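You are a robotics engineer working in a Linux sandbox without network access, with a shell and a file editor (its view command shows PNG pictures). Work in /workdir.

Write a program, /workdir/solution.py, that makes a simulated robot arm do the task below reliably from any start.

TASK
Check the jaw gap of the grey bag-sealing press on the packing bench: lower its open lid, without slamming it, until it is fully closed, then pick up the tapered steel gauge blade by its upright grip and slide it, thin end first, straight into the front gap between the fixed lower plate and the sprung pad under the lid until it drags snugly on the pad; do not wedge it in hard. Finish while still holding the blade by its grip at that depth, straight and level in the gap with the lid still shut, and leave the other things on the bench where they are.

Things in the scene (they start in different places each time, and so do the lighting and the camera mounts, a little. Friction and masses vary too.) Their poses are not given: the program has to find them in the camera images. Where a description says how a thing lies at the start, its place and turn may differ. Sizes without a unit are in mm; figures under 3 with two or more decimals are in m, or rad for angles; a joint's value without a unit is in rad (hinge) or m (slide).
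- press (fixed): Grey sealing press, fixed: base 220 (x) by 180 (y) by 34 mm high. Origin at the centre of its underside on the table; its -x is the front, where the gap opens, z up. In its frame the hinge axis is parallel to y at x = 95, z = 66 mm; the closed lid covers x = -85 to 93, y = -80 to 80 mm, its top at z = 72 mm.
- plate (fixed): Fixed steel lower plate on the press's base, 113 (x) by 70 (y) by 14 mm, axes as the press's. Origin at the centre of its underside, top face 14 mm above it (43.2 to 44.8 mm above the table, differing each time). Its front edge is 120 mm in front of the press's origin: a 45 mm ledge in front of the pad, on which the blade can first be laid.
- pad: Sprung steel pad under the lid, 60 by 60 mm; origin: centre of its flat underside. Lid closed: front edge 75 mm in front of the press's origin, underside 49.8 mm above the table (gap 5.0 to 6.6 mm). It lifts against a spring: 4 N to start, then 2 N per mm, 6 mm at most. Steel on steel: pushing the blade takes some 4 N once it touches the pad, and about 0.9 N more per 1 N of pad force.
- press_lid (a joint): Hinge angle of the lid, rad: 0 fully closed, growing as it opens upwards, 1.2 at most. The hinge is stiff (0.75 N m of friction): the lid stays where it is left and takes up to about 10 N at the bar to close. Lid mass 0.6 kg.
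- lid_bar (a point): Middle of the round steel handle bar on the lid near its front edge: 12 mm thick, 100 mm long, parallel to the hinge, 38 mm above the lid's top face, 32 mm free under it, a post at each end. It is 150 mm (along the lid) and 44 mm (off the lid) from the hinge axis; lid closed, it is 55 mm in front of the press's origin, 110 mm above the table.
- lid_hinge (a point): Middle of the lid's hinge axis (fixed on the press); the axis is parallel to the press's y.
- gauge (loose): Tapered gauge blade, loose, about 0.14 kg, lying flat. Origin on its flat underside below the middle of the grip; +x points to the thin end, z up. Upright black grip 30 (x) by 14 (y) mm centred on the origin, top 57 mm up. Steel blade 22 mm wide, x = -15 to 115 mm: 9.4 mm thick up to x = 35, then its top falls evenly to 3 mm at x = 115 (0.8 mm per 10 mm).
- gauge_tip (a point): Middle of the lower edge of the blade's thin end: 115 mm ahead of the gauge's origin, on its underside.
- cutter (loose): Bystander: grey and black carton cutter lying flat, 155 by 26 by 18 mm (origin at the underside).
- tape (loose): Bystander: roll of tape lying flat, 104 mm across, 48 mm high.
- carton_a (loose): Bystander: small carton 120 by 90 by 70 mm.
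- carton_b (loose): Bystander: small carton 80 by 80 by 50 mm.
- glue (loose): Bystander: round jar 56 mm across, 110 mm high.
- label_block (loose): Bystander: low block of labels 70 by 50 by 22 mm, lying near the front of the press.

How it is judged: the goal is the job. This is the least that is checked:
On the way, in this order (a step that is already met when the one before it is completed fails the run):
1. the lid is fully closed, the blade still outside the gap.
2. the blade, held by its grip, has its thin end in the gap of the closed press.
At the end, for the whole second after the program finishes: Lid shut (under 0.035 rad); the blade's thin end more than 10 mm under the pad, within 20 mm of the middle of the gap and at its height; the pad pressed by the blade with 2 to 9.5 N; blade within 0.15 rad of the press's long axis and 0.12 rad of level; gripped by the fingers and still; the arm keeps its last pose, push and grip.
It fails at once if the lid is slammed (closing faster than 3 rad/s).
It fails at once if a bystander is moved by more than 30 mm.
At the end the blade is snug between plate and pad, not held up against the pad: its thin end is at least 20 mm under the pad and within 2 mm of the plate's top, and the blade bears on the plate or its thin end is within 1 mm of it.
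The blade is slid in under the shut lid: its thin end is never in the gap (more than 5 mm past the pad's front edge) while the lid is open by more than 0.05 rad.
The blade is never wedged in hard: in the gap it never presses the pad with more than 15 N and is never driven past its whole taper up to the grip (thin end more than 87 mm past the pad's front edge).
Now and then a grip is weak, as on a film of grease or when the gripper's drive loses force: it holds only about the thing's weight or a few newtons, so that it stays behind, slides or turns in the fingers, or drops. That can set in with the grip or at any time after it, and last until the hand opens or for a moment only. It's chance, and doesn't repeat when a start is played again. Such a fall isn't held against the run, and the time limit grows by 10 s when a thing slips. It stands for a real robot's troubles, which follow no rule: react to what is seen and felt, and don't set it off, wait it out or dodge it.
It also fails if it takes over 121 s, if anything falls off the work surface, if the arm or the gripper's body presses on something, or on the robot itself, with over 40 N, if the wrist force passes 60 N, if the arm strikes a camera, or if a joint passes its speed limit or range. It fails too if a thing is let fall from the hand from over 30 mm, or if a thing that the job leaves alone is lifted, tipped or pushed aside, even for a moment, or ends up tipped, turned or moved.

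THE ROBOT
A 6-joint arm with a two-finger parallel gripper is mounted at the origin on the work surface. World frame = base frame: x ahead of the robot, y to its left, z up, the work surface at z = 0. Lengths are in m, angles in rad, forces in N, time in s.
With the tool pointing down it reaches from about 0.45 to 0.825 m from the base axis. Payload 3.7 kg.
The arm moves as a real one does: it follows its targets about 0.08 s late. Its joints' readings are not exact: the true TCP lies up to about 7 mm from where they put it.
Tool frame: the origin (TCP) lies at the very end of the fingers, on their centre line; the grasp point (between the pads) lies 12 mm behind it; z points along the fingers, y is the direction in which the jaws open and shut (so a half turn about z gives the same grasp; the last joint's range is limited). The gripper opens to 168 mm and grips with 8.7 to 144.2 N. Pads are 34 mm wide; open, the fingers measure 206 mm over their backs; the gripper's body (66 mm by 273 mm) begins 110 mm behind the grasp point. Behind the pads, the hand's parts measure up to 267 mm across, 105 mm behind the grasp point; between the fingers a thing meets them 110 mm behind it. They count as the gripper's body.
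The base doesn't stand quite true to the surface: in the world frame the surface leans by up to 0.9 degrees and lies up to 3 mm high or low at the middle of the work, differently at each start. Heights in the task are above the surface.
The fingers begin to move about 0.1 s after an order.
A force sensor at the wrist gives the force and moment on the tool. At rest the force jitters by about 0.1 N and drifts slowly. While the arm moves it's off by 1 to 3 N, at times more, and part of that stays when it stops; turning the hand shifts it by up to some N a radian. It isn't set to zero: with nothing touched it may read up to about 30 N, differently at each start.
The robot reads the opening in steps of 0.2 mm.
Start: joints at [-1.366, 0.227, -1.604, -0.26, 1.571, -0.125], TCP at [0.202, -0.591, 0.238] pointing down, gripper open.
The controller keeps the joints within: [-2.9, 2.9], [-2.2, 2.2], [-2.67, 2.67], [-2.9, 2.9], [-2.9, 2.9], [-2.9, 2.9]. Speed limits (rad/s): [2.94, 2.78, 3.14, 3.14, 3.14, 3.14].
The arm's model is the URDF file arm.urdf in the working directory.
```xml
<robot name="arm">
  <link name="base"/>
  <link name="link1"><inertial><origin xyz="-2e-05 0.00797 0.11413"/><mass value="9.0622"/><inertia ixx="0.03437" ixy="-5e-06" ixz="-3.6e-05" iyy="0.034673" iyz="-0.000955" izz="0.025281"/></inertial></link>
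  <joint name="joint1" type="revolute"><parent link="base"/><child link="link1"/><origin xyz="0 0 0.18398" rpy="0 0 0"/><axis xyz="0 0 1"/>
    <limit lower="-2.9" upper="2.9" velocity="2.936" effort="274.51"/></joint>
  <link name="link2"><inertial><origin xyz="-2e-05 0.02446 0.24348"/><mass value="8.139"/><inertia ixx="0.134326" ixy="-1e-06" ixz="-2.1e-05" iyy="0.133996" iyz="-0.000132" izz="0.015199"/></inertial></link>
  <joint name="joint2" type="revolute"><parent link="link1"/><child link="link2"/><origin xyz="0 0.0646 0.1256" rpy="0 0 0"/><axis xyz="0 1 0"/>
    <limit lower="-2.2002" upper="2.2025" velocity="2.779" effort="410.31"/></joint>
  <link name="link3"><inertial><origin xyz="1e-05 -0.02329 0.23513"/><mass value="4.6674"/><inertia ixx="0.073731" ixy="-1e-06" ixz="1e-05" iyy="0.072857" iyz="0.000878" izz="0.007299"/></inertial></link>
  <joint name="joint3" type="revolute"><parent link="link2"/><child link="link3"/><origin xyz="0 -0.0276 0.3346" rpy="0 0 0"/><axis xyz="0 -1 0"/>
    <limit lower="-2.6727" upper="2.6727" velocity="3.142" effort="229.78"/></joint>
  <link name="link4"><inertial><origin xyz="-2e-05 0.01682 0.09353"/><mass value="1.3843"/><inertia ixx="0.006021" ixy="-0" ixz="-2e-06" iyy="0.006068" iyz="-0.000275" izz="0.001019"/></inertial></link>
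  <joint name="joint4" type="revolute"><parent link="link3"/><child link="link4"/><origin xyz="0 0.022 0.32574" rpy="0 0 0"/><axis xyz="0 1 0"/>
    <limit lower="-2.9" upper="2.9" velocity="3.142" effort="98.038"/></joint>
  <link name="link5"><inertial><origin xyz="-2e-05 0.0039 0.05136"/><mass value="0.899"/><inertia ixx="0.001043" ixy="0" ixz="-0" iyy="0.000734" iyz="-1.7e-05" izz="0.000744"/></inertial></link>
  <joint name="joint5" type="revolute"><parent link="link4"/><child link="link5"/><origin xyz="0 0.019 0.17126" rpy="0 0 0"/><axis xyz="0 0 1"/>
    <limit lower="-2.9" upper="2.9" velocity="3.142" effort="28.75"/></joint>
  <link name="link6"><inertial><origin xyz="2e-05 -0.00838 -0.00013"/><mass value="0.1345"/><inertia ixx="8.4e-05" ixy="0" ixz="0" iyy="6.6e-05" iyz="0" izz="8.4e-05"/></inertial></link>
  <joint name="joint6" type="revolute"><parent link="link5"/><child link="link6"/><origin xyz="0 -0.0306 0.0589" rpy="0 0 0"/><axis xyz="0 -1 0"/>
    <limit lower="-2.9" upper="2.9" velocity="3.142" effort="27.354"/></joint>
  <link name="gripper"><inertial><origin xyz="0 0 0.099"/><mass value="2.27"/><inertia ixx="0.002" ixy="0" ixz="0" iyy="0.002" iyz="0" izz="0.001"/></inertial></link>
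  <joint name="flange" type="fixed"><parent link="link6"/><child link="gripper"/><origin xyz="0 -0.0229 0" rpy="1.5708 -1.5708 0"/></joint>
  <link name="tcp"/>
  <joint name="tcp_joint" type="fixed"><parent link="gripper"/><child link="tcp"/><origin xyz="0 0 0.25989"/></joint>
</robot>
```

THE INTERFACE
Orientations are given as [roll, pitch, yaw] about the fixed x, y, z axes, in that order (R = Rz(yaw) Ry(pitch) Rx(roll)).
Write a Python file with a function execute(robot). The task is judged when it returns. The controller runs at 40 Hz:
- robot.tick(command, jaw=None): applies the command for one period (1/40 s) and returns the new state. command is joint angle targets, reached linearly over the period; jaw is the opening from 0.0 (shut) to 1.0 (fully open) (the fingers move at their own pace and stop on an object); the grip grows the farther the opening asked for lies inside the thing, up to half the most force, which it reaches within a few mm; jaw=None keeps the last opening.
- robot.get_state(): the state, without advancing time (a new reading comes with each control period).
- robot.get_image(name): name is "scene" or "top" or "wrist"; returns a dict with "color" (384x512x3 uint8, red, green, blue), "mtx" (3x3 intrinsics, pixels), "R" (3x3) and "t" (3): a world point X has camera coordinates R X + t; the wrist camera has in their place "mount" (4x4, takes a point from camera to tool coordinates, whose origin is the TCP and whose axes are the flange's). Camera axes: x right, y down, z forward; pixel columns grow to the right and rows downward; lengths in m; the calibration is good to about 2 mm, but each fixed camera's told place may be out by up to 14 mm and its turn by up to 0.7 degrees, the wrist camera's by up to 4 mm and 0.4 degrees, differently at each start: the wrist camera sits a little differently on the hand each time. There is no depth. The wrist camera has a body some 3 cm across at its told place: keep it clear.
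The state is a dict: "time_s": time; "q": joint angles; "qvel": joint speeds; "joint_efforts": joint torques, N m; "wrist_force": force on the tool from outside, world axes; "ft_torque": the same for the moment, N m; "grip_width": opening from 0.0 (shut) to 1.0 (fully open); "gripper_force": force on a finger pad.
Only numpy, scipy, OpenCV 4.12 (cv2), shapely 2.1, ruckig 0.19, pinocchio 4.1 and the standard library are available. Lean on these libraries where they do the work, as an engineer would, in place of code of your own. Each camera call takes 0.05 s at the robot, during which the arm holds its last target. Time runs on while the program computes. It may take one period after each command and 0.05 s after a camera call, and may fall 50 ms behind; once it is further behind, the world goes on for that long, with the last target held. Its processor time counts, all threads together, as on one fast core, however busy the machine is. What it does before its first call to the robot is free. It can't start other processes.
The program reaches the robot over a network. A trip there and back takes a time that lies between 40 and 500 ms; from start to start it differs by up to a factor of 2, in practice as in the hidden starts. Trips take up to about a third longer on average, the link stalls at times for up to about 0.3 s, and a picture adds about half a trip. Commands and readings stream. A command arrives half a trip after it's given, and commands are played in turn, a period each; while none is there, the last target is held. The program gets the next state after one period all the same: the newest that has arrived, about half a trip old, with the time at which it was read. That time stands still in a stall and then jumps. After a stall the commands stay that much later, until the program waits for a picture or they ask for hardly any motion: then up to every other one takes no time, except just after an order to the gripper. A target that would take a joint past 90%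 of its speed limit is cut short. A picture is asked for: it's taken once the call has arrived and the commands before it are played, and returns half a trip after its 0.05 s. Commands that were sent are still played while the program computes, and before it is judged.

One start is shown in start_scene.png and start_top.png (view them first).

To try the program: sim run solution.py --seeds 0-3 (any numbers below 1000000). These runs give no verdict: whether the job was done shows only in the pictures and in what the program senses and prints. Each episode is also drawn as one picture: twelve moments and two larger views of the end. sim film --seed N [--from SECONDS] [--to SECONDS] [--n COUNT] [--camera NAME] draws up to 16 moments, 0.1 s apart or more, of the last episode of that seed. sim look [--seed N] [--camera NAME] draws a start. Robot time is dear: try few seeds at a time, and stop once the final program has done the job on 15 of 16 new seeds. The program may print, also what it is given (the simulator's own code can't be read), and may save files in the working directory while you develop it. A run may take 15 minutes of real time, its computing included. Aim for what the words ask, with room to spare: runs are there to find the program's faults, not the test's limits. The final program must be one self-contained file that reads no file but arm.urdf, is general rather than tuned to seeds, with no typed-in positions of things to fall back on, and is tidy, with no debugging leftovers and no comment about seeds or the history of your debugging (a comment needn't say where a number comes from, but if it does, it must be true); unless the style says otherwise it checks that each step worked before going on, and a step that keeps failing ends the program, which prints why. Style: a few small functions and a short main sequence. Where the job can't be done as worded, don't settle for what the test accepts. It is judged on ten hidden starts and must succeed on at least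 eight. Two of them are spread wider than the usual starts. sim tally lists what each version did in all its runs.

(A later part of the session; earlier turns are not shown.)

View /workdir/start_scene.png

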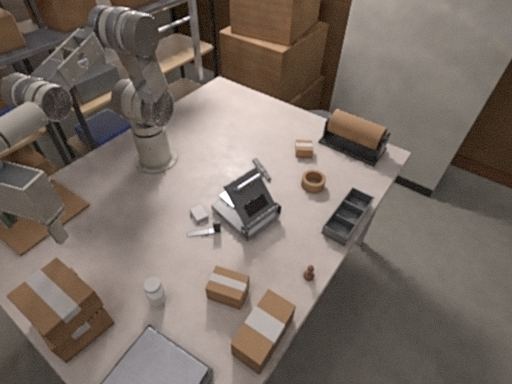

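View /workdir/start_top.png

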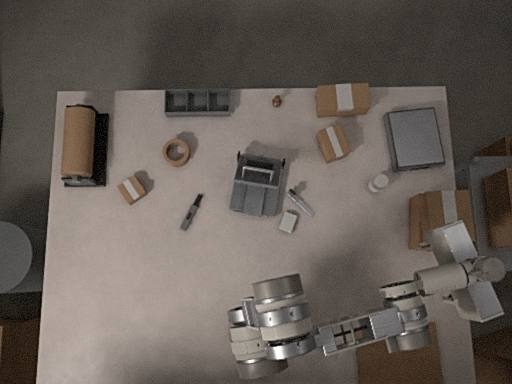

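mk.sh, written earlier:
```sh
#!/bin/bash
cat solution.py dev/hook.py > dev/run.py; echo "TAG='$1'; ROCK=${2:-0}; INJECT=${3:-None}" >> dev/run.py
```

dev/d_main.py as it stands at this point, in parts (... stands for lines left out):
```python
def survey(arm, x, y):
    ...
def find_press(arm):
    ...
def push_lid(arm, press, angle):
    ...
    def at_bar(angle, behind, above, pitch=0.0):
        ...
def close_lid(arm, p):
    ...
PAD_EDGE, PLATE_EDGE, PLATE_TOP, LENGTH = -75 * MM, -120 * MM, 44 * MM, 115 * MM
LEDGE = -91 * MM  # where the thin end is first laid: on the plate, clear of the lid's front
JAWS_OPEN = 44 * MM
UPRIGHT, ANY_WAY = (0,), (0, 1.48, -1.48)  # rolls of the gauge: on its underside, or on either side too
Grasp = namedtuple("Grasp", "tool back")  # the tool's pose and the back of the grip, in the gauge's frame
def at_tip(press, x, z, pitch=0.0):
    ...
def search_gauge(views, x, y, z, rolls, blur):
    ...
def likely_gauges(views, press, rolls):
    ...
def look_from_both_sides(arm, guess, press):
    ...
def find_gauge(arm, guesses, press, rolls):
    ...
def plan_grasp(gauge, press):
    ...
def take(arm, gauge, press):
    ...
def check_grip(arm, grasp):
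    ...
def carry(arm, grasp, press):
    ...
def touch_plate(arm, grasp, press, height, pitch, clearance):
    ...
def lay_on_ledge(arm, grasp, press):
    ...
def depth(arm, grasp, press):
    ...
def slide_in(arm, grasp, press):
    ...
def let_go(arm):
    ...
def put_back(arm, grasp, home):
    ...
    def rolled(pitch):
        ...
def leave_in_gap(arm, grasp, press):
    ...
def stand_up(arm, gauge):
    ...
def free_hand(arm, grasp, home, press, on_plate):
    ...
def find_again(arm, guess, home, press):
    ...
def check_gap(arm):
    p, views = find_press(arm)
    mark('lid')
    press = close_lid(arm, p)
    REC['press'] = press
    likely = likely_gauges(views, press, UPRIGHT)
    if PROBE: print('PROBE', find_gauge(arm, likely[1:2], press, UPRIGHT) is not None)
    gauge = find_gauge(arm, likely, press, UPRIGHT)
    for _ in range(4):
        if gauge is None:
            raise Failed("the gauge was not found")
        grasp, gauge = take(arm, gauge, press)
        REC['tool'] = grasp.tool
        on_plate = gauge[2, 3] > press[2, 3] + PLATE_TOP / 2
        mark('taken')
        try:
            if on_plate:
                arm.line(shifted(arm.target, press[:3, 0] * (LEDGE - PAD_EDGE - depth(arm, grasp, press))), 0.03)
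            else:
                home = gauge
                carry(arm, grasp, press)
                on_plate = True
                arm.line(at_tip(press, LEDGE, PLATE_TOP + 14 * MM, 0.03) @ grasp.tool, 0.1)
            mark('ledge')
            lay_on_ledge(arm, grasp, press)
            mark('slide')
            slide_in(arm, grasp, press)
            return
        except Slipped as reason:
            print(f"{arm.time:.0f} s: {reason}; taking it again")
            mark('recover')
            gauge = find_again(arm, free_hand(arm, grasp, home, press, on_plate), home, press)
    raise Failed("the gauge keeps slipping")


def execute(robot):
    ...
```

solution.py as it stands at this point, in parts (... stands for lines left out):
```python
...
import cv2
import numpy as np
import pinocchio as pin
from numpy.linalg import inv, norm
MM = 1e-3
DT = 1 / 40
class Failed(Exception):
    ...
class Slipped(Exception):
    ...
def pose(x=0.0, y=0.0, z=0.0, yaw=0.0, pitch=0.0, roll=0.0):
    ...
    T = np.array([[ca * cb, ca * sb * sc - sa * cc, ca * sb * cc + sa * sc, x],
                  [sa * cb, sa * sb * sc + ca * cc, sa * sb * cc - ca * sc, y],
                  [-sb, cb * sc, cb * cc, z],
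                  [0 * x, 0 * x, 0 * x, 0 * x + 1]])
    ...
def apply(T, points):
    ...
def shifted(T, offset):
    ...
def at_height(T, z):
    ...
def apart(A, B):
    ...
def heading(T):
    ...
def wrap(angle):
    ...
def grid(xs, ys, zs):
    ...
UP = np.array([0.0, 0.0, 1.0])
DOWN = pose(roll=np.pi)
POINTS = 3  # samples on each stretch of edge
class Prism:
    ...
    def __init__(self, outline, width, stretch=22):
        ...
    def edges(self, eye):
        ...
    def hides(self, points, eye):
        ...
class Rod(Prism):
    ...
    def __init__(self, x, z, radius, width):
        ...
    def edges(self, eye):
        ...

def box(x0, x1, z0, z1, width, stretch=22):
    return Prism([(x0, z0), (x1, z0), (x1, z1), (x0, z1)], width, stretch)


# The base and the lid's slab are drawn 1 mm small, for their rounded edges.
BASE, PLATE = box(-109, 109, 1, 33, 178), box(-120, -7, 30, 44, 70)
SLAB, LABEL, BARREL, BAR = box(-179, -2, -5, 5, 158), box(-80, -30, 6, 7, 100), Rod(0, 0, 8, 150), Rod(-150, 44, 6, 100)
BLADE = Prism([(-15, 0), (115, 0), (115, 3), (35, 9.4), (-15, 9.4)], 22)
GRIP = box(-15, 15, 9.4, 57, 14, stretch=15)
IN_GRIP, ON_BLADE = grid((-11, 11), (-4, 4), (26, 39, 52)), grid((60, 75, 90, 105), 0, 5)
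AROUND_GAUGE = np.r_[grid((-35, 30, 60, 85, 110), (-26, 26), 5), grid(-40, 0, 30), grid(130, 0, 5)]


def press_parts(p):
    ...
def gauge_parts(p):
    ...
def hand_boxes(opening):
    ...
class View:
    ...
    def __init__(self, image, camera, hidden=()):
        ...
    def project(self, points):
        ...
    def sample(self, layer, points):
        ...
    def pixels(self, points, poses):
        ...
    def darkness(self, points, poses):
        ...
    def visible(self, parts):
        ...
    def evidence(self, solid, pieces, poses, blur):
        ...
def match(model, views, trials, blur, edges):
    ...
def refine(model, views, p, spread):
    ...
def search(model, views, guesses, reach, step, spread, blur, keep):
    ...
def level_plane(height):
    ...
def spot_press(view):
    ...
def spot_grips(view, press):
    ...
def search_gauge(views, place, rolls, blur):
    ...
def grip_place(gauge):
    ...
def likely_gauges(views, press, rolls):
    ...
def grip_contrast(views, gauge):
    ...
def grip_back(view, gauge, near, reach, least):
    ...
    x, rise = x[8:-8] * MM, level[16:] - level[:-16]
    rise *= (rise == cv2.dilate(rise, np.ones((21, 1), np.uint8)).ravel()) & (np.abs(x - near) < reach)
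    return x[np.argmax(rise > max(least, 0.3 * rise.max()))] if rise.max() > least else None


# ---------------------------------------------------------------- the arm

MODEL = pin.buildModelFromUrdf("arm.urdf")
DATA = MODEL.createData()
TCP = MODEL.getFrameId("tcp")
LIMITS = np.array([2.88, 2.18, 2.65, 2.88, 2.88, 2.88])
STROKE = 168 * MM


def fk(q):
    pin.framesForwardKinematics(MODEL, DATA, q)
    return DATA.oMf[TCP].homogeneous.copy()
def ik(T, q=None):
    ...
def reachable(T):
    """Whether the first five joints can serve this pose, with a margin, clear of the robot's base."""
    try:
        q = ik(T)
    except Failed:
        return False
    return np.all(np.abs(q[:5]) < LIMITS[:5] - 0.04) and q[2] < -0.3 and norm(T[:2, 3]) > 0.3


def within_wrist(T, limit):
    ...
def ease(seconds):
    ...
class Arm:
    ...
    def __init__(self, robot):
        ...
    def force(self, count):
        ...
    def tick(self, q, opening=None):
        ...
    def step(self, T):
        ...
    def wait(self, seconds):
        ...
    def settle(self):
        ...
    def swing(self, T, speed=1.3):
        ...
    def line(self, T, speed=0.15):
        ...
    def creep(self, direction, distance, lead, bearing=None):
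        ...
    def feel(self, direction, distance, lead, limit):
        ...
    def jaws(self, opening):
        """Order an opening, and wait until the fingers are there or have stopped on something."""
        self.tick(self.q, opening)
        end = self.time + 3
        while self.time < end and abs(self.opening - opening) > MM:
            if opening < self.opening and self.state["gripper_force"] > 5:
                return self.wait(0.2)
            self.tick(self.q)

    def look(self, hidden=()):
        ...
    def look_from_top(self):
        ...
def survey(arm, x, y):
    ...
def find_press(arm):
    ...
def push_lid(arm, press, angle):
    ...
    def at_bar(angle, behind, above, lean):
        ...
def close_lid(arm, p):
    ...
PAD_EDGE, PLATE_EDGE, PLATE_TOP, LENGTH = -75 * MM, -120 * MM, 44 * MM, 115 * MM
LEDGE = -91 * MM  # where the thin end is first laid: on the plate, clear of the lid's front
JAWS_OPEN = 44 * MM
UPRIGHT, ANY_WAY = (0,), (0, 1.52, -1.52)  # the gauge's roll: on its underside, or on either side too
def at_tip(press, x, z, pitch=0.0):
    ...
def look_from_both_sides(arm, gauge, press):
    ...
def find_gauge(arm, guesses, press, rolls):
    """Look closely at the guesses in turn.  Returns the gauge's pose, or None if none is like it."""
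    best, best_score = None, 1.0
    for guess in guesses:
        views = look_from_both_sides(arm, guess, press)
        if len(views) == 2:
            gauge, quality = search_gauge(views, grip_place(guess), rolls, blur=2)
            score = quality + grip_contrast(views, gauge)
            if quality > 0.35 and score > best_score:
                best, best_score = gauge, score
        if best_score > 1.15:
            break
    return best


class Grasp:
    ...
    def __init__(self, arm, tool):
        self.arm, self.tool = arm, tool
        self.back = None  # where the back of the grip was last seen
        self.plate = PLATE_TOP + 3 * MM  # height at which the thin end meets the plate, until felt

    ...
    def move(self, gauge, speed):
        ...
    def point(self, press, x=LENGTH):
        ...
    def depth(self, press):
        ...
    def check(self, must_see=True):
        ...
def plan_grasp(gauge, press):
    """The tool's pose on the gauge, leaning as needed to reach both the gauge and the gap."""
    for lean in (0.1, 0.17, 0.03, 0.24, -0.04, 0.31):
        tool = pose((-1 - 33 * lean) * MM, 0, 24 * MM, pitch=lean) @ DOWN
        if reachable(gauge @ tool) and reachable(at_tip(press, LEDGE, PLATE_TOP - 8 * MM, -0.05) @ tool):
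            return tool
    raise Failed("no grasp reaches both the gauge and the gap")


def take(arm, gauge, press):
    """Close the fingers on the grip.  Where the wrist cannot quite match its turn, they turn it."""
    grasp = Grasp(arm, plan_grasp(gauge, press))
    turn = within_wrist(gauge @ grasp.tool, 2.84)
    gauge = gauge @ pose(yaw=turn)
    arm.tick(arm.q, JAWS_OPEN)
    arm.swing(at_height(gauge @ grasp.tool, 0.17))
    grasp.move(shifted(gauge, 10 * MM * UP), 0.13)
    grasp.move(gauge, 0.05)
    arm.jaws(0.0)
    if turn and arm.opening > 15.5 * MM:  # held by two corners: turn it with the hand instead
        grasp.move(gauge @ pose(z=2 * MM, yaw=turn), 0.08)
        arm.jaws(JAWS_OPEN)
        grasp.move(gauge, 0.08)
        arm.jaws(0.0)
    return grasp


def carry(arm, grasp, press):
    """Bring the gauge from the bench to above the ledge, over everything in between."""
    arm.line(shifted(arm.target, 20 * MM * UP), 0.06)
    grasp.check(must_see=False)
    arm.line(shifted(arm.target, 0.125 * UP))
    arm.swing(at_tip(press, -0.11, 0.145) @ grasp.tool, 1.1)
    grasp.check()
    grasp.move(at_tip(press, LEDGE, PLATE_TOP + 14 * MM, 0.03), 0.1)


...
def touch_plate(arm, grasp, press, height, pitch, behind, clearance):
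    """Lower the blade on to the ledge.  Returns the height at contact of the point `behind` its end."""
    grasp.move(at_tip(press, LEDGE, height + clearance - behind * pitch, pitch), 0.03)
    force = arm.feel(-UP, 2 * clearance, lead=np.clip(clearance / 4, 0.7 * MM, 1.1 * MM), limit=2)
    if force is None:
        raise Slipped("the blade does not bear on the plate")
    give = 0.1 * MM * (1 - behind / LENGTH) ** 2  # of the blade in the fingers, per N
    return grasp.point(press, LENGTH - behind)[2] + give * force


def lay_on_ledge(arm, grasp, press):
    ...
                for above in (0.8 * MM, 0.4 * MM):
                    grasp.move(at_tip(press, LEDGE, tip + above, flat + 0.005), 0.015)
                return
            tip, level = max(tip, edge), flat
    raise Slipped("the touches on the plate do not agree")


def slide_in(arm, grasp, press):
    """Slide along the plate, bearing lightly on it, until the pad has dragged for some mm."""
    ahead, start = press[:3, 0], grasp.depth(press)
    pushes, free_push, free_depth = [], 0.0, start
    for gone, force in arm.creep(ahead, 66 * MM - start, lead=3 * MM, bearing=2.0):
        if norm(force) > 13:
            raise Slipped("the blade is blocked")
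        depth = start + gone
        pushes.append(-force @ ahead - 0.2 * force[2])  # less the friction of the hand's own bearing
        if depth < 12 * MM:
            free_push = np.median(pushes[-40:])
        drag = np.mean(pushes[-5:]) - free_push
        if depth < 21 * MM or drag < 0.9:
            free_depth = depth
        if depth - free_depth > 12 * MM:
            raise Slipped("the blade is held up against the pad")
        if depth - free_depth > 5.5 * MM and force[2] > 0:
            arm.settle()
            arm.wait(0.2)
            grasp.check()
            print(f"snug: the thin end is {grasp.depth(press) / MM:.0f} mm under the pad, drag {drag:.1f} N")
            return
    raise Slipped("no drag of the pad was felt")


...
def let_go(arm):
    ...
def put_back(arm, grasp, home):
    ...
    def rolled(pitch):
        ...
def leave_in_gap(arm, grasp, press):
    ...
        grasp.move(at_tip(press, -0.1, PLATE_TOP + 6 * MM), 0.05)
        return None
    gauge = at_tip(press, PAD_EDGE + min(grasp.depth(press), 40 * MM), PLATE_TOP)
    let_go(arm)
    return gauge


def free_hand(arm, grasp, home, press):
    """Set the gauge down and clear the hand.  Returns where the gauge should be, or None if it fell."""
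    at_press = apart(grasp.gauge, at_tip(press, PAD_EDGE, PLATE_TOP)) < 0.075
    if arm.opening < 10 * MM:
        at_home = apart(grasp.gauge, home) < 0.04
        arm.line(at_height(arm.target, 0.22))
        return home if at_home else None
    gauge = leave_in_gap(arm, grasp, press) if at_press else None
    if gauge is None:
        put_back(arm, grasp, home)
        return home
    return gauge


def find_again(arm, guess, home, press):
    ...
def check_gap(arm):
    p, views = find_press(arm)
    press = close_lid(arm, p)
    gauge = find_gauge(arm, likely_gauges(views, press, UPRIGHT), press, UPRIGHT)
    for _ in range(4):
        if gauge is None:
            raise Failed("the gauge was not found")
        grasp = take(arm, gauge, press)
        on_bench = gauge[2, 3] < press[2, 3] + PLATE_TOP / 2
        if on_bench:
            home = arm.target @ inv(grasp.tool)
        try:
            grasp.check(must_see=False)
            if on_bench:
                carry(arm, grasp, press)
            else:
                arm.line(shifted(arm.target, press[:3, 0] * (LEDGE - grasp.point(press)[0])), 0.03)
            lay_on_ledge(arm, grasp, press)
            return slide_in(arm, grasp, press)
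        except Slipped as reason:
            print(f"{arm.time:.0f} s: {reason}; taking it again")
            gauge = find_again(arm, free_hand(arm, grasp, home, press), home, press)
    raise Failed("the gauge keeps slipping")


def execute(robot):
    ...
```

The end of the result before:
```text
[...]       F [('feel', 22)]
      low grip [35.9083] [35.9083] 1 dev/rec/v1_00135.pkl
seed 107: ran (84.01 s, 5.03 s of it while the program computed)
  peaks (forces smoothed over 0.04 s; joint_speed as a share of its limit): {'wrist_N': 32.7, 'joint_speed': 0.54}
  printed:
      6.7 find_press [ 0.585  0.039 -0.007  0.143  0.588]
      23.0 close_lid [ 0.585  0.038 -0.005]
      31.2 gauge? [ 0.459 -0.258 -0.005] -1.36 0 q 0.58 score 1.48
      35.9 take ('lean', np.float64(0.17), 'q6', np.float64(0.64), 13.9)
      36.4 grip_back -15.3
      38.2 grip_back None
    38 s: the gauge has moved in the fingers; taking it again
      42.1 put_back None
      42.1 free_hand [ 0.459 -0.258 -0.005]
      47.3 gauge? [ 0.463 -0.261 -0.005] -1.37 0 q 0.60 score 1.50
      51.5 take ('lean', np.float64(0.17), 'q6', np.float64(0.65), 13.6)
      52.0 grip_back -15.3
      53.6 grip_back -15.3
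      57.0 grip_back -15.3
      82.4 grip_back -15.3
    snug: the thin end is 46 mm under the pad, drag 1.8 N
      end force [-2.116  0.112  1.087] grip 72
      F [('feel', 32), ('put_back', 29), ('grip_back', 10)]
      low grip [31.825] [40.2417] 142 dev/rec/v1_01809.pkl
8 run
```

```bash
cd /workdir; python3 - <<'E'
s=open('solution.py').read()
s=s.replace("2.18, 2.65,","2.18, 2.66,")
s=s.replace("""    return np.all(np.abs(q[:5]) < LIMITS[:5] - 0.04) and q[2] < -0.3 and norm(T[:2, 3]) > 0.3
""","""    body = T @ (0, 0, -0.17, 1)
    return np.all(np.abs(q[:5]) < LIMITS[:5] - 0.02) and q[2] < -0.3 and norm(body[:2]) > 0.3
""")
s=s.replace("(0.1, 0.17, 0.03, 0.24, -0.04, 0.31)","(0.1, 0.17, 0.03, 0.24, -0.04, 0.31, 0.38, 0.45)").replace("0, 24 * MM, pitch=lean)","0, (23 + 10 * lean) * MM, pitch=lean)")
s=s.replace("best, best_score = None, 1.0","best, best_score = None, 0.95").replace("best_score > 1.15","best_score > 1.08")
a=s.index("def take(");b=s.index("def carry(")
s=s[:a]+'''def take(arm, gauge, press):
    """Close the fingers firmly on the grip.  Where the wrist cannot quite match its turn, they turn it."""
    grasp = Grasp(arm, plan_grasp(gauge, press))
    turn = within_wrist(gauge @ grasp.tool, 2.84)
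    gauge = gauge @ pose(yaw=turn)
    arm.tick(arm.q, JAWS_OPEN)
    arm.swing(at_height(gauge @ grasp.tool, 0.17))
    grasp.move(shifted(gauge, 10 * MM * UP), 0.13)
    for _ in range(4):
        grasp.move(gauge, 0.05)
        arm.jaws(0.0)
        if turn and arm.opening > 15.5 * MM:  # held by two corners: turn it with the hand instead
            grasp.move(gauge @ pose(z=2 * MM, yaw=turn), 0.08)
            turn = 0
        elif arm.state["gripper_force"] > 50:
            return grasp
        arm.jaws(JAWS_OPEN)
    raise Failed("the fingers get no firm hold of the grip")


'''+s[b:]
s=s.replace("return self.wait(0.2)","return self.wait(0.4)")
open('solution.py','w').write(s)
E
python3 - <<'E'
exec(open('/workdir/solution.py').read().replace('"arm.urdf"','"/workdir/arm.urdf"'))
r=np.random.default_rng(0);from collections import Counter
for lo,hi in ((.46,.52),(.52,.58),(.58,.72)):
  C=Counter()
  for _ in range(300):
    press=pose(r.uniform(lo,hi),r.uniform(-.2,.2),-.004,r.uniform(-.45,.45));rad=r.uniform(.45,.72);b=r.uniform(-.85,.85)
    g=pose(rad*np.cos(b),rad*np.sin(b),-.004,r.uniform(-3.14,3.14))
    try:
      t=plan_grasp(g,press);q=ik(at_tip(press,-.11,.145)@t);q2=ik(at_tip(press,-.1,.05)@t)
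      C[round(float(np.arcsin(-t[2,0])),2) if (np.abs([q,q2])<LIMITS).all() else 'arr']+=1
    except Failed: C['none']+=1
  print(lo,hi,C)
E
dev/mk.sh v2; sim run dev/run.py --seeds 103,108-110 | grep -v "drawn"
```

```text
0.46 0.52 Counter({0.31: 135, 0.38: 78, 0.24: 50, 0.1: 16, 0.17: 9, 0.45: 9, 'none': 3})
0.52 0.58 Counter({0.17: 124, 0.1: 89, 0.24: 80, 0.31: 7})
0.58 0.72 Counter({0.1: 299, 0.17: 1})
seed 103: ran (71.38 s, 4.08 s of it while the program computed)
  peaks (forces smoothed over 0.04 s; joint_speed as a share of its limit): {'wrist_N': 28.8, 'joint_speed': 0.47}
  printed:
      6.9 find_press [ 0.509  0.021 -0.001  0.215  0.744]
      26.8 close_lid [ 0.51   0.022 -0.007]
      34.1 gauge? [ 0.408  0.347 -0.007] 1.33 0 q 0.54 score 1.44
      38.9 take ('lean', np.float64(0.31), 'q6', np.float64(-0.65), 13.6)
      39.3 grip_back -14.8
      40.8 grip_back -14.4
      44.7 grip_back -14.9
      51.5 touch_plate 42.31
      54.7 touch_plate 42.01
      58.1 touch_plate 42.36
      69.8 grip_back -14.4
    snug: the thin end is 46 mm under the pad, drag 2.4 N
      end force [-2.092 -0.017 -0.079] grip 72
      F [('feel', 28)]
      low grip [34.8] [38.45] 2 dev/rec/v2_03629.pkl
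seed 108: ran (77.13 s, 4.75 s of it while the program computed)
  peaks (forces smoothed over 0.04 s; joint_speed as a share of its limit): {'wrist_N': 18.26, 'joint_speed': 0.61}
  printed:
      7.0 find_press [ 0.635 -0.07  -0.001 -0.094  0.662]
      25.1 close_lid [ 0.636 -0.071 -0.002]
      35.0 gauge? [ 0.574  0.166 -0.002] 2.51 0 q 0.62 score 1.49
      40.2 take ('lean', np.float64(0.1), 'q6', np.float64(-2.33), 13.6)
      40.8 grip_back -15.5
      42.5 grip_back -15.5
      47.1 grip_back -15.5
      55.3 touch_plate 40.68
      59.2 touch_plate 40.48
      63.0 touch_plate 40.71
      75.5 grip_back -15.4
    snug: the thin end is 44 mm under the pad, drag 1.7 N
      end force [-2.806  0.031  4.963] grip 72
      F [('feel', 18)]
      low grip [] [] 0 dev/rec/v2_01468.pkl
seed 109: ran (69.13 s, 4.79 s of it while the program computed)
  peaks (forces smoothed over 0.04 s; joint_speed as a share of its limit): {'wrist_N': 32.04, 'joint_speed': 0.51}
  printed:
      6.5 find_press [ 0.523  0.099  0.002 -0.1    0.676]
      25.2 close_lid [ 0.521  0.099 -0.003]
      33.0 gauge? [ 0.433 -0.148 -0.003] -0.82 0 q 0.56 score 1.46
      37.5 take ('lean', np.float64(0.24), 'q6', np.float64(0.28), 13.6)
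      37.9 grip_back -16.2
      39.5 grip_back -16.2
      42.9 grip_back -16.2
      50.4 touch_plate 37.57
      53.5 touch_plate 37.73
      56.7 touch_plate 37.67
      67.6 grip_back -16.2
    snug: the thin end is 48 mm under the pad, drag 1.8 N
      end force [-1.739 -0.01   0.757] grip 72
      F [('find_press', 10), ('feel', 32), ('grip_back', 12)]
      low grip [] [] 0 dev/rec/v2_00699.pkl
seed 110: ran (72.01 s, 4.74 s of it while the program computed)
  peaks (forces smoothed over 0.04 s; joint_speed as a share of its limit): {'wrist_N': 18.84, 'joint_speed': 0.6}
  printed:
      6.6 find_press [ 0.602  0.042  0.002 -0.001  0.536]
      24.8 close_lid [ 0.601  0.042 -0.004]
      34.2 gauge? [ 0.449  0.182 -0.004] 2.19 0 q 0.68 score 1.58
      39.0 take ('lean', np.float64(0.1), 'q6', np.float64(-1.92), 13.6)
      39.4 grip_back -15.6
      40.9 grip_back -15.6
      45.1 grip_back -16.0
      51.4 touch_plate 42.21
      54.7 touch_plate 41.95
      58.0 touch_plate 42.33
      70.5 grip_back -15.9
    snug: the thin end is 52 mm under the pad, drag 1.8 N
      end force [-2.813 -0.085  4.918] grip 72
      F [('feel', 19), ('take', 9)]
      low grip [34.8583] [34.8583] 1 dev/rec/v2_01995.pkl
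4 run
```

```bash
cd /workdir; python3 - <<'E'
s=open('solution.py').read()
s=s.replace("arm.feel(-UP, 2 * clearance,","arm.feel(-UP, 2.3 * clearance,")
s=s.replace("                return self.wait(0.4)\n","                self.wait(0.4)\n                return\n")
s=s.replace("            return slide_in(arm, grasp, press)\n","            slide_in(arm, grasp, press)\n            return\n")
s=s.replace("""SLAB, LABEL, BARREL, BAR = box(-179, -2, -5, 5, 158), box(-80, -30, 6, 7, 100), Rod(0, 0, 8, 150), Rod(-150, 44, 6, 100)
""","""SLAB, LABEL = box(-179, -2, -5, 5, 158), box(-80, -30, 6, 7, 100)  # the lid's parts, about the hinge
BARREL, BAR = Rod(0, 0, 8, 150), Rod(-150, 44, 6, 100)
""")
s=s.replace("""    for _ in range(4):
        if gauge is None:
            raise Failed("the gauge was not found")
        grasp = take(arm, gauge, press)
        on_bench = gauge[2, 3] < press[2, 3] + PLATE_TOP / 2
        if on_bench:
            home = arm.target @ inv(grasp.tool)
""","""    home = gauge
    for _ in range(4):
        if gauge is None:
            raise Failed("the gauge was not found")
        grasp = take(arm, gauge, press)
        on_bench = gauge[2, 3] < press[2, 3] + PLATE_TOP / 2
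        if on_bench:
            home = arm.target @ inv(grasp.tool)
""")
s=s.replace("""                arm.line(shifted(arm.target, press[:3, 0] * (LEDGE - grasp.point(press)[0])), 0.03)
""","""                draw_back(arm, grasp, press)
""")
s=s.replace("def free_hand(",'''def draw_back(arm, grasp, press):
    """Draw a gauge that was taken again in the gap straight back to the ledge."""
    arm.line(shifted(arm.target, press[:3, 0] * (LEDGE - grasp.point(press)[0])), 0.03)


def free_hand(''')
s=s.replace("# height at which the thin end meets the plate, until felt","# height at which the thin end meets the plate: a guess until felt")
open('solution.py','w').write(s)
E
awk 'length>120{print FILENAME": "FNR}' solution.py; wc -l solution.py; sed -n '/the press and its lid/,$p' solution.py; python3 -c "
exec(open('dev/an.py').read())
R=load('dev/rec/v2_00699.pkl');m=[a for a,b in R['marks'] if b=='grip_back'];L=R['log'][m[0]:m[2]+90]
F=np.array([s['wrist_force'] for _,_,s in L]);F-=F[0];k=norm(F,axis=1).argmax();print(k,np.array(m)-m[0],F[k-4:k+5],fk(L[k][2]['q'])[:3,3],[s['time_s'] for _,_,s in L[k-12:k+1]])"
```

```text
843 solution.py
# ---------------------------------------------------------------- the press and its lid

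def survey(arm, x, y):
    """Two views from high up, from either side of a place."""
    views = []
    for side in (-0.12, 0.12):
        arm.swing(pose(max(x - 0.09, 0.37), y + side, 0.35, pitch=-0.2) @ DOWN)
        views.append(arm.look())
    return views


def find_press(arm):
    """Returns the press's parameters and the views that show it."""
    arm.tick(arm.q, 0.0)
    top = arm.look_from_top()
    rough = spot_press(top)
    arm.line(shifted(arm.target, 0.12 * UP), 0.3)
    views = survey(arm, *rough[:2])
    for reach, turn in ((42 * MM, 0.2), (0.126, 0.8)):
        guesses = [(*rough[:3], rough[3] + yaw, lid)
                   for yaw in np.arange(-turn, turn + 0.01, 0.1) for lid in np.arange(0.24, 1.21, 0.08)]
        spread = [4 * MM, 4 * MM, 3 * MM, 0.03, 0.05]
        p, quality = search(press_parts, views, guesses, reach, 7 * MM, spread, blur=3, keep=4)
        if quality > 0.27:
            seen, _ = search(press_parts, [top], [p], 44 * MM, 4 * MM, [3 * MM, 3 * MM, 0, 0, 0], blur=1, keep=1)
            top.camera = shifted(top.camera, (p - seen)[:3])  # brought into line with the wrist camera
            return p, [top, *views]
    raise Failed("the press was not recognised")


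def push_lid(arm, press, angle):
    """Push the bar forwards, then down, with shut fingers.  Returns the bench's height as felt.

    Each stroke follows the bar's arc from a little short of the bar.  The fingers also drift
    across the bar, in the direction in which friction helps to close the lid instead of jamming it.
    """
    def at_bar(angle, behind, above, lean):
        bar = press @ pose(95 * MM, 0, 66 * MM, pitch=angle) @ pose(-150 * MM, 0, 44 * MM, pitch=lean - angle)
        return bar @ pose(behind * MM, 0, above * MM) @ DOWN

    half_shut, nearly_shut = 0.4, 0.07
    if angle > half_shut:
        start = angle + 0.13
        arm.swing(at_bar(start, 23, 60, -0.2))
        arm.line(at_bar(start, 23, -8, -0.2))
        for u in ease(0.6 + 3 * (start - half_shut)):
            arm.step(at_bar(start + u * (half_shut - start), 23, -8 - 14 * u, -0.2))
        arm.line(at_bar(half_shut, 34, -22, -0.2))
        arm.line(at_bar(half_shut, 40, 32, -0.2))
    start = np.clip(angle, nearly_shut, half_shut) + 0.17
    arm.line(at_bar(start, 5, 6, 0.4 * start), 0.3)
    for u in ease(2.4):
        arm.step(at_bar(start + u * (nearly_shut - start), 5 - 8 * u, 6, 0.4 * start * (1 - u)))
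    stopped = arm.feel(-UP, 25 * MM, lead=0.9 * MM, limit=8)
    height = arm.tool[2, 3] - 116 * MM
    arm.line(shifted(arm.target, 0.07 * UP))
    return height if stopped else None


def close_lid(arm, p):
    """Shut the lid against its stop and see that it is shut.  Returns the pose of the press."""
    for _ in range(3):
        height = push_lid(arm, pose(*p[:4]), p[4])
        arm.swing(pose(*p[:4]) @ pose(-0.1, 0, 0.21, pitch=-0.1) @ DOWN)
        guesses = [(*p[:4], lid) for lid in np.arange(0, max(p[4], 0) + 0.1, 0.06)]
        spread = [2 * MM, 2 * MM, 2 * MM, 0.01, 0.02]
        p, _ = search(press_parts, [arm.look()], guesses, 9 * MM, 3 * MM, spread, blur=2, keep=2)
        if height is not None and abs(height - p[2]) < 12 * MM and p[4] < 0.08:
            return pose(*p[:2], height, p[3])
    raise Failed("the lid does not shut")


# ---------------------------------------------------------------- finding and taking the gauge

PAD_EDGE, PLATE_EDGE, PLATE_TOP, LENGTH = -75 * MM, -120 * MM, 44 * MM, 115 * MM
LEDGE = -91 * MM  # where the thin end is first laid: on the plate, clear of the lid's front
JAWS_OPEN = 44 * MM
UPRIGHT, ANY_WAY = (0,), (0, 1.52, -1.52)  # the gauge's roll: on its underside, or on either side too


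def at_tip(press, x, z, pitch=0.0):
    """Pose of the gauge, along the press, with its thin end at (x, z)."""
    return press @ pose(x, 0, z, pitch=pitch) @ pose(-LENGTH)


def look_from_both_sides(arm, gauge, press):
    """Two close views, with the hand turned about as it will be for the grasp."""
    above = pose(*gauge[:2, 3], press[2, 3] + 0.23, heading(gauge))
    above = above @ pose(yaw=within_wrist(above @ DOWN, 2.5))
    spots, views = [], []
    for side in (-1, 1):
        spots += [*filter(reachable, (above @ pose(-0.05, side * far) @ DOWN for far in (0.2, 0.14, 0.08, 0)))][:1]
    for spot in sorted(spots, key=lambda T: apart(T, arm.target)):
        arm.swing(spot @ pose(yaw=-within_wrist(spot, 2.85)))
        views.append(arm.look(hidden=[apply(press, grid((-87, 95), (-82, 82), (60, 72)))]))
    return views


def find_gauge(arm, guesses, press, rolls):
    """Look closely at the guesses in turn.  Returns the gauge's pose, or None if none is like it."""
    best, best_score = None, 0.95
    for guess in guesses:
        views = look_from_both_sides(arm, guess, press)
        if len(views) == 2:
            gauge, quality = search_gauge(views, grip_place(guess), rolls, blur=2)
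            score = quality + grip_contrast(views, gauge)
            if quality > 0.35 and score > best_score:
                best, best_score = gauge, score
        if best_score > 1.08:
            break
    return best


class Grasp:
    """The gauge in the fingers: `tool` is the tool's pose in the gauge's frame."""

    def __init__(self, arm, tool):
        self.arm, self.tool = arm, tool
        self.back = None  # where the back of the grip was last seen
        self.plate = PLATE_TOP + 3 * MM  # height at which the thin end meets the plate: a guess until felt

    gauge = property(lambda self: self.arm.tool @ inv(self.tool))

    def move(self, gauge, speed):
        self.arm.line(gauge @ self.tool, speed)

    def point(self, press, x=LENGTH):
        """A point of the blade's underside, by default the thin end, in the press's frame."""
        return inv(press) @ self.gauge @ (x, 0, 0, 1)

    def depth(self, press):
        return self.point(press)[0] - PAD_EDGE

    def check(self, must_see=True):
        """Raise Slipped unless the fingers are on the grip and its back is where it was last seen.

        A dark thing behind the grip can keep its back from showing at first.
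        """
        view = self.arm.look()
        if not 12.5 * MM < self.arm.opening < 15.5 * MM:
            raise Slipped("the fingers are not flat on the grip")
        if self.back is None:
            self.back = grip_back(view, self.gauge, -15 * MM, 11 * MM, least=0.1)
        else:
            self.back, must_see = grip_back(view, self.gauge, self.back, 1 * MM, least=0.05), True
        if must_see and self.back is None:
            raise Slipped("the gauge has moved in the fingers")


def plan_grasp(gauge, press):
    """The tool's pose on the gauge, leaning as needed to reach both the gauge and the gap."""
    for lean in (0.1, 0.17, 0.03, 0.24, -0.04, 0.31, 0.38, 0.45):
        tool = pose((-1 - 33 * lean) * MM, 0, (23 + 10 * lean) * MM, pitch=lean) @ DOWN
        if reachable(gauge @ tool) and reachable(at_tip(press, LEDGE, PLATE_TOP - 8 * MM, -0.05) @ tool):
            return tool
    raise Failed("no grasp reaches both the gauge and the gap")


def take(arm, gauge, press):
    """Close the fingers firmly on the grip.  Where the wrist cannot quite match its turn, they turn it."""
    grasp = Grasp(arm, plan_grasp(gauge, press))
    turn = within_wrist(gauge @ grasp.tool, 2.84)
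    gauge = gauge @ pose(yaw=turn)
    arm.tick(arm.q, JAWS_OPEN)
    arm.swing(at_height(gauge @ grasp.tool, 0.17))
    grasp.move(shifted(gauge, 10 * MM * UP), 0.13)
    for _ in range(4):
        grasp.move(gauge, 0.05)
        arm.jaws(0.0)
        if turn and arm.opening > 15.5 * MM:  # held by two corners: turn it with the hand instead
            grasp.move(gauge @ pose(z=2 * MM, yaw=turn), 0.08)
            turn = 0
        elif arm.state["gripper_force"] > 50:
            return grasp
        arm.jaws(JAWS_OPEN)
    raise Failed("the fingers get no firm hold of the grip")


def carry(arm, grasp, press):
    """Bring the gauge from the bench to above the ledge, over everything in between."""
    arm.line(shifted(arm.target, 20 * MM * UP), 0.06)
    grasp.check(must_see=False)
    arm.line(shifted(arm.target, 0.125 * UP))
    arm.swing(at_tip(press, -0.11, 0.145) @ grasp.tool, 1.1)
    grasp.check()
    grasp.move(at_tip(press, LEDGE, PLATE_TOP + 14 * MM, 0.03), 0.1)


# ---------------------------------------------------------------- the gap

def touch_plate(arm, grasp, press, height, pitch, behind, clearance):
    """Lower the blade on to the ledge.  Returns the height at contact of the point `behind` its end."""
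    grasp.move(at_tip(press, LEDGE, height + clearance - behind * pitch, pitch), 0.03)
    force = arm.feel(-UP, 2.3 * clearance, lead=np.clip(clearance / 4, 0.7 * MM, 1.1 * MM), limit=2)
    if force is None:
        raise Slipped("the blade does not bear on the plate")
    give = 0.1 * MM * (1 - behind / LENGTH) ** 2  # of the blade in the fingers, per N
    return grasp.point(press, LENGTH - behind)[2] + give * force


def lay_on_ledge(arm, grasp, press):
    """Lay the blade flat on the ledge.

    Nose down, the thin end meets the plate; nose up, the plate's front edge meets the blade.
    The two heights give the pitch that lies flat, and a third touch checks the first.
    """
    level, rock, overlap = 0.0, 0.03, LEDGE - PLATE_EDGE
    tip = grasp.plate = touch_plate(arm, grasp, press, PLATE_TOP, rock, 0, 10 * MM)
    for _ in range(3):
        edge = touch_plate(arm, grasp, press, tip, level - rock, overlap, 2.5 * MM)
        before, tip = tip, touch_plate(arm, grasp, press, tip, level + rock, 0, 2.5 * MM)
        if abs(tip - before) < 0.25 * MM:
            flat = (edge - tip) / overlap
            if abs(flat - level) < 0.85 * rock:
                for above in (0.8 * MM, 0.4 * MM):
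                    grasp.move(at_tip(press, LEDGE, tip + above, flat + 0.005), 0.015)
                return
            tip, level = max(tip, edge), flat
    raise Slipped("the touches on the plate do not agree")


def slide_in(arm, grasp, press):
    """Slide along the plate, bearing lightly on it, until the pad has dragged for some mm."""
    ahead, start = press[:3, 0], grasp.depth(press)
    pushes, free_push, free_depth = [], 0.0, start
    for gone, force in arm.creep(ahead, 66 * MM - start, lead=3 * MM, bearing=2.0):
        if norm(force) > 13:
            raise Slipped("the blade is blocked")
        depth = start + gone
        pushes.append(-force @ ahead - 0.2 * force[2])  # less the friction of the hand's own bearing
        if depth < 12 * MM:
            free_push = np.median(pushes[-40:])
        drag = np.mean(pushes[-5:]) - free_push
        if depth < 21 * MM or drag < 0.9:
            free_depth = depth
        if depth - free_depth > 12 * MM:
            raise Slipped("the blade is held up against the pad")
        if depth - free_depth > 5.5 * MM and force[2] > 0:
            arm.settle()
            arm.wait(0.2)
            grasp.check()
            print(f"snug: the thin end is {grasp.depth(press) / MM:.0f} mm under the pad, drag {drag:.1f} N")
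            return
    raise Slipped("no drag of the pad was felt")


# ---------------------------------------------------------------- after a slip

def let_go(arm):
    arm.jaws(JAWS_OPEN)
    arm.line(at_height(arm.target, 0.2))


def put_back(arm, grasp, home):
    """Lay a gauge that may hang nose down back in its place, rolling it down about its thin end."""
    def rolled(pitch):
        pivot = home @ pose(LENGTH, pitch=pitch) @ pose(-LENGTH, 0, 38 * MM, pitch=-pitch)
        T = pivot @ pose(z=-38 * MM) @ grasp.tool
        return T @ pose(yaw=-within_wrist(T, 2.85))

    steep = 0.15
    if apart(grasp.gauge, home) > 0.04:
        steep = 1.1
        arm.line(at_height(arm.target, 0.17))
        arm.swing(at_height(rolled(steep), 0.17), 1.0)
    arm.tick(arm.q, arm.opening - 0.2 * MM)  # a light grip, in which the gauge can turn
    arm.line(rolled(steep), 0.08)
    for u in ease(0.8 + 2 * steep):
        arm.step(rolled(steep * (1 - u)))
    let_go(arm)


def leave_in_gap(arm, grasp, press):
    """Leave the gauge far enough under the pad that it stays there.  Returns its pose, or None."""
    if grasp.depth(press) < 20 * MM:
        grasp.move(at_tip(press, grasp.point(press)[0], grasp.plate + 0.3 * MM, 0.02), 0.03)
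        arm.feel(press[:3, 0], 24 * MM - grasp.depth(press), lead=3 * MM, limit=4)
    if grasp.depth(press) < 10 * MM:
        grasp.move(at_tip(press, -0.1, PLATE_TOP + 6 * MM), 0.05)
        return None
    gauge = at_tip(press, PAD_EDGE + min(grasp.depth(press), 40 * MM), PLATE_TOP)
    let_go(arm)
    return gauge


def draw_back(arm, grasp, press):
    """Draw a gauge that was taken again in the gap straight back to the ledge."""
    arm.line(shifted(arm.target, press[:3, 0] * (LEDGE - grasp.point(press)[0])), 0.03)


def free_hand(arm, grasp, home, press):
    """Set the gauge down and clear the hand.  Returns where the gauge should be, or None if it fell."""
    at_press = apart(grasp.gauge, at_tip(press, PAD_EDGE, PLATE_TOP)) < 0.075
    if arm.opening < 10 * MM:
        at_home = apart(grasp.gauge, home) < 0.04
        arm.line(at_height(arm.target, 0.22))
        return home if at_home else None
    gauge = leave_in_gap(arm, grasp, press) if at_press else None
    if gauge is None:
        put_back(arm, grasp, home)
        return home
    return gauge


def find_again(arm, guess, home, press):
    """The gauge, upright, after a slip: where it was set down, or else along the way it was carried."""
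    gauge = None if guess is None else find_gauge(arm, [guess], press, ANY_WAY)
    if gauge is None:
        arm.tick(arm.q, 0.0)
        views = survey(arm, *(home + at_tip(press, LEDGE, 0))[:2, 3] / 2)
        gauge = find_gauge(arm, likely_gauges(views, press, ANY_WAY), press, ANY_WAY)
    if gauge is not None and gauge[2, 2] < 0.5:
        raise Failed("the gauge has fallen on its side, where its grip cannot be taken")
    return gauge


# ---------------------------------------------------------------- the job

def check_gap(arm):
    p, views = find_press(arm)
    press = close_lid(arm, p)
    gauge = find_gauge(arm, likely_gauges(views, press, UPRIGHT), press, UPRIGHT)
    home = gauge
    for _ in range(4):
        if gauge is None:
            raise Failed("the gauge was not found")
        grasp = take(arm, gauge, press)
        on_bench = gauge[2, 3] < press[2, 3] + PLATE_TOP / 2
        if on_bench:
            home = arm.target @ inv(grasp.tool)
        try:
            grasp.check(must_see=False)
            if on_bench:
                carry(arm, grasp, press)
            else:
                draw_back(arm, grasp, press)
            lay_on_ledge(arm, grasp, press)
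            slide_in(arm, grasp, press)
            return
        except Slipped as reason:
            print(f"{arm.time:.0f} s: {reason}; taking it again")
            gauge = find_again(arm, free_hand(arm, grasp, home, press), home, press)
    raise Failed("the gauge keeps slipping")


def execute(robot):
    try:
        check_gap(Arm(robot))
    except Failed as reason:
        print(f"stopped: {reason}")
135 [   0   48  170 1142] [[  0.5204   2.7992   3.2001]
 [ -0.032    1.4318   0.4939]
 [  0.8527  -2.8109   0.6772]
 [  2.7914  -8.6038   2.287 ]
 [  4.081  -12.0324   0.3257]
 [  3.8481 -11.5754  -0.028 ]
 [  3.8481 -11.5754  -0.028 ]
 [  2.7799  -7.653   -2.1431]
 [  3.1589  -5.0035  -2.3908]] [ 0.4064 -0.0467  0.1753] [41.3083, 41.3083, 41.3083, 41.3083, 41.3083, 41.5333, 41.5583, 41.6, 41.625, 41.65, 41.6667, 41.6917, 41.7167]
```

```bash
cd /workdir; sim run solution.py --seeds 200-207 | sed 's/(forces smoothed.*limit)//'
```

```text
seed 200: ran (78.98 s, 3.46 s of it while the program computed)
  peaks : {'wrist_N': 32.16, 'joint_speed': 0.62}
  printed:
    snug: the thin end is 42 mm under the pad, drag 2.2 N
seed 201: ran (67.45 s, 4.08 s of it while the program computed)
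  peaks : {'wrist_N': 31.17, 'joint_speed': 0.51}
  printed:
    snug: the thin end is 49 mm under the pad, drag 1.9 N
seed 202: ran (65.6 s, 4.38 s of it while the program computed)
  peaks : {'wrist_N': 30.32, 'joint_speed': 0.63}
  printed:
    snug: the thin end is 39 mm under the pad, drag 1.7 N
seed 203: ran (50.04 s, 4.66 s of it while the program computed)
  peaks : {'wrist_N': 23.74, 'joint_speed': 0.64}
  printed:
    stopped: the gauge was not found
seed 204: ran (74.91 s, 4.78 s of it while the program computed)
  peaks : {'wrist_N': 26.43, 'joint_speed': 0.64}
  printed:
    snug: the thin end is 52 mm under the pad, drag 1.9 N
seed 205: ran (83.2 s, 4.84 s of it while the program computed)
  peaks : {'wrist_N': 27.78, 'joint_speed': 0.57}
  printed:
    snug: the thin end is 44 mm under the pad, drag 2.2 N
seed 206: ran (70.62 s, 4.9 s of it while the program computed)
  peaks : {'wrist_N': 33.29, 'joint_speed': 0.59}
  printed:
    snug: the thin end is 38 mm under the pad, drag 2.0 N
seed 207: ran (63.85 s, 5.04 s of it while the program computed)
  peaks : {'wrist_N': 41.6, 'joint_speed': 0.62}
  printed:
    snug: the thin end is 32 mm under the pad, drag 1.9 N
seed 200 drawn, picture: /workdir/pics/film_58_200.png
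seed 201 drawn, picture: /workdir/pics/film_58_201.png
seed 202 drawn, picture: /workdir/pics/film_58_202.png
seed 203 drawn, picture: /workdir/pics/film_58_203.png
seed 204 drawn, picture: /workdir/pics/film_58_204.png
seed 205 drawn, picture: /workdir/pics/film_58_205.png
seed 206 drawn, picture: /workdir/pics/film_58_206.png
seed 207 drawn, picture: /workdir/pics/film_58_207.png
8 run
```

View /workdir/pics/film_58_203.png

View /workdir/pics/film_58_207.png

```bash
cd /workdir; dev/mk.sh v3; sim run dev/run.py --seeds 203,207 | grep -v drawn
```

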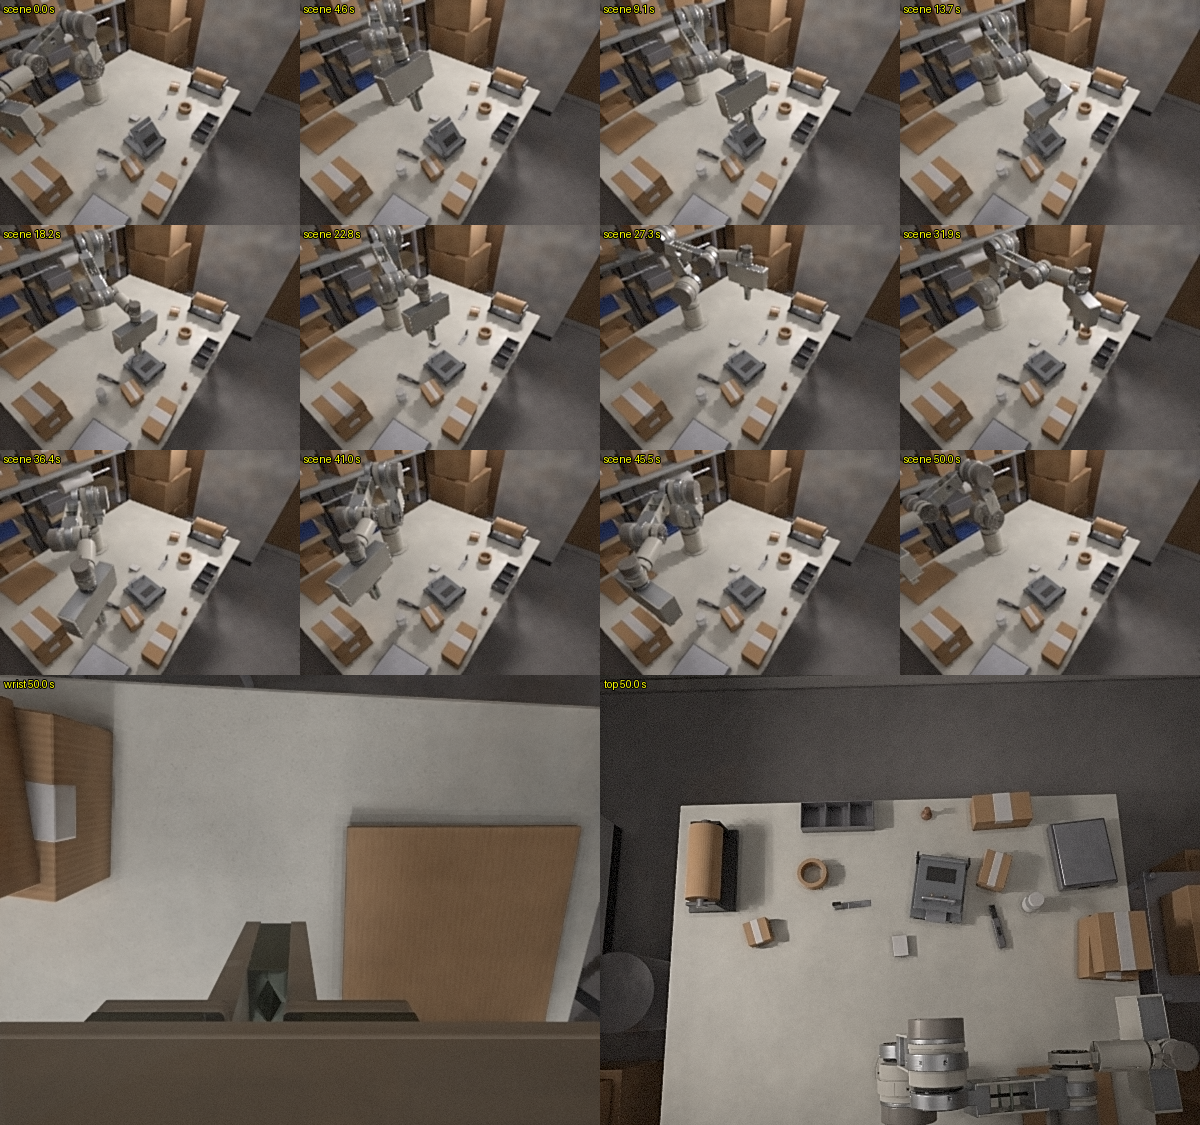

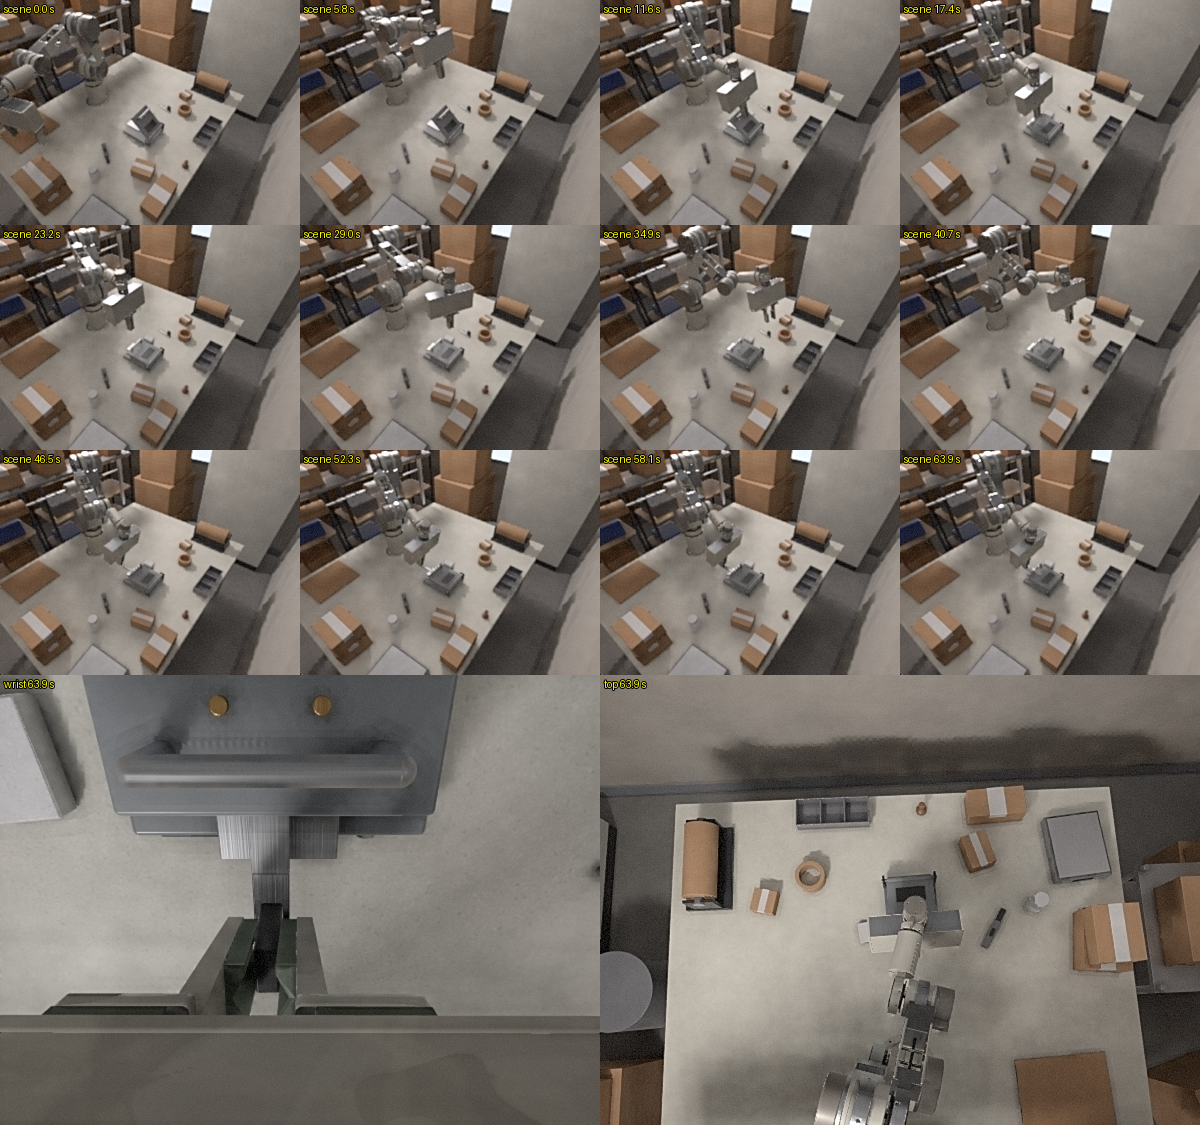

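```text
seed 203: ran (49.03 s, 4.04 s of it while the program computed)
  peaks (forces smoothed over 0.04 s; joint_speed as a share of its limit): {'wrist_N': 25.64, 'joint_speed': 0.64}
  printed:
      6.4 find_press [ 0.602 -0.128 -0.004 -0.167  0.757]
      22.2 close_lid [ 0.602 -0.129 -0.001]
      30.0 gauge? [ 0.556  0.22  -0.001] -1.51 0 q 0.46 score 0.87
      35.4 gauge? [ 0.513 -0.32  -0.001] -2.9 0 q 0.24 score -0.16
      41.9 gauge? [ 0.452 -0.331 -0.001] 0.24 0 q 0.26 score -0.38
      47.4 gauge? [ 0.302 -0.625 -0.001] -3.14 0 q 0.12 score 0.42
    stopped: the gauge was not found
      F [('feel', 25)]
      low grip [] [] 0 dev/rec/v3_04318.pkl
seed 207: ran (91.44 s, 10.63 s of it while the program computed)
  peaks (forces smoothed over 0.04 s; joint_speed as a share of its limit): {'wrist_N': 33.92, 'joint_speed': 0.67}
  printed:
      6.2 find_press [ 0.524 -0.04   0.001  0.043  0.759]
      23.0 close_lid [ 0.524 -0.041 -0.001]
      31.2 gauge? [ 0.541  0.23  -0.001] 2.9 0 q 0.61 score 1.51
      38.3 take ('lean', np.float64(0.24), 'q6', np.float64(-2.58), 13.9)
      38.7 grip_back -13.8
      39.9 grip_back -13.8
      44.3 grip_back -13.8
    53 s: the blade does not bear on the plate; taking it again
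      54.7 free_hand None
      67.3 gauge? [ 0.624  0.305 -0.001] 1.3 0 q 0.30 score 1.20
      74.3 gauge? [0.134 0.617 0.01 ] 1.51 1 q -0.12 score -0.12
      82.4 gauge? [ 0.512 -0.369  0.01 ] -1.94 1 q 0.34 score 0.90
      89.3 gauge? [ 0.626  0.285 -0.001] -0.72 0 q 0.28 score 1.10
    stopped: the gauge was not found
      F [('feel', 35)]
      low grip [35.8917] [45.2] 35 dev/rec/v3_01062.pkl
2 run
```

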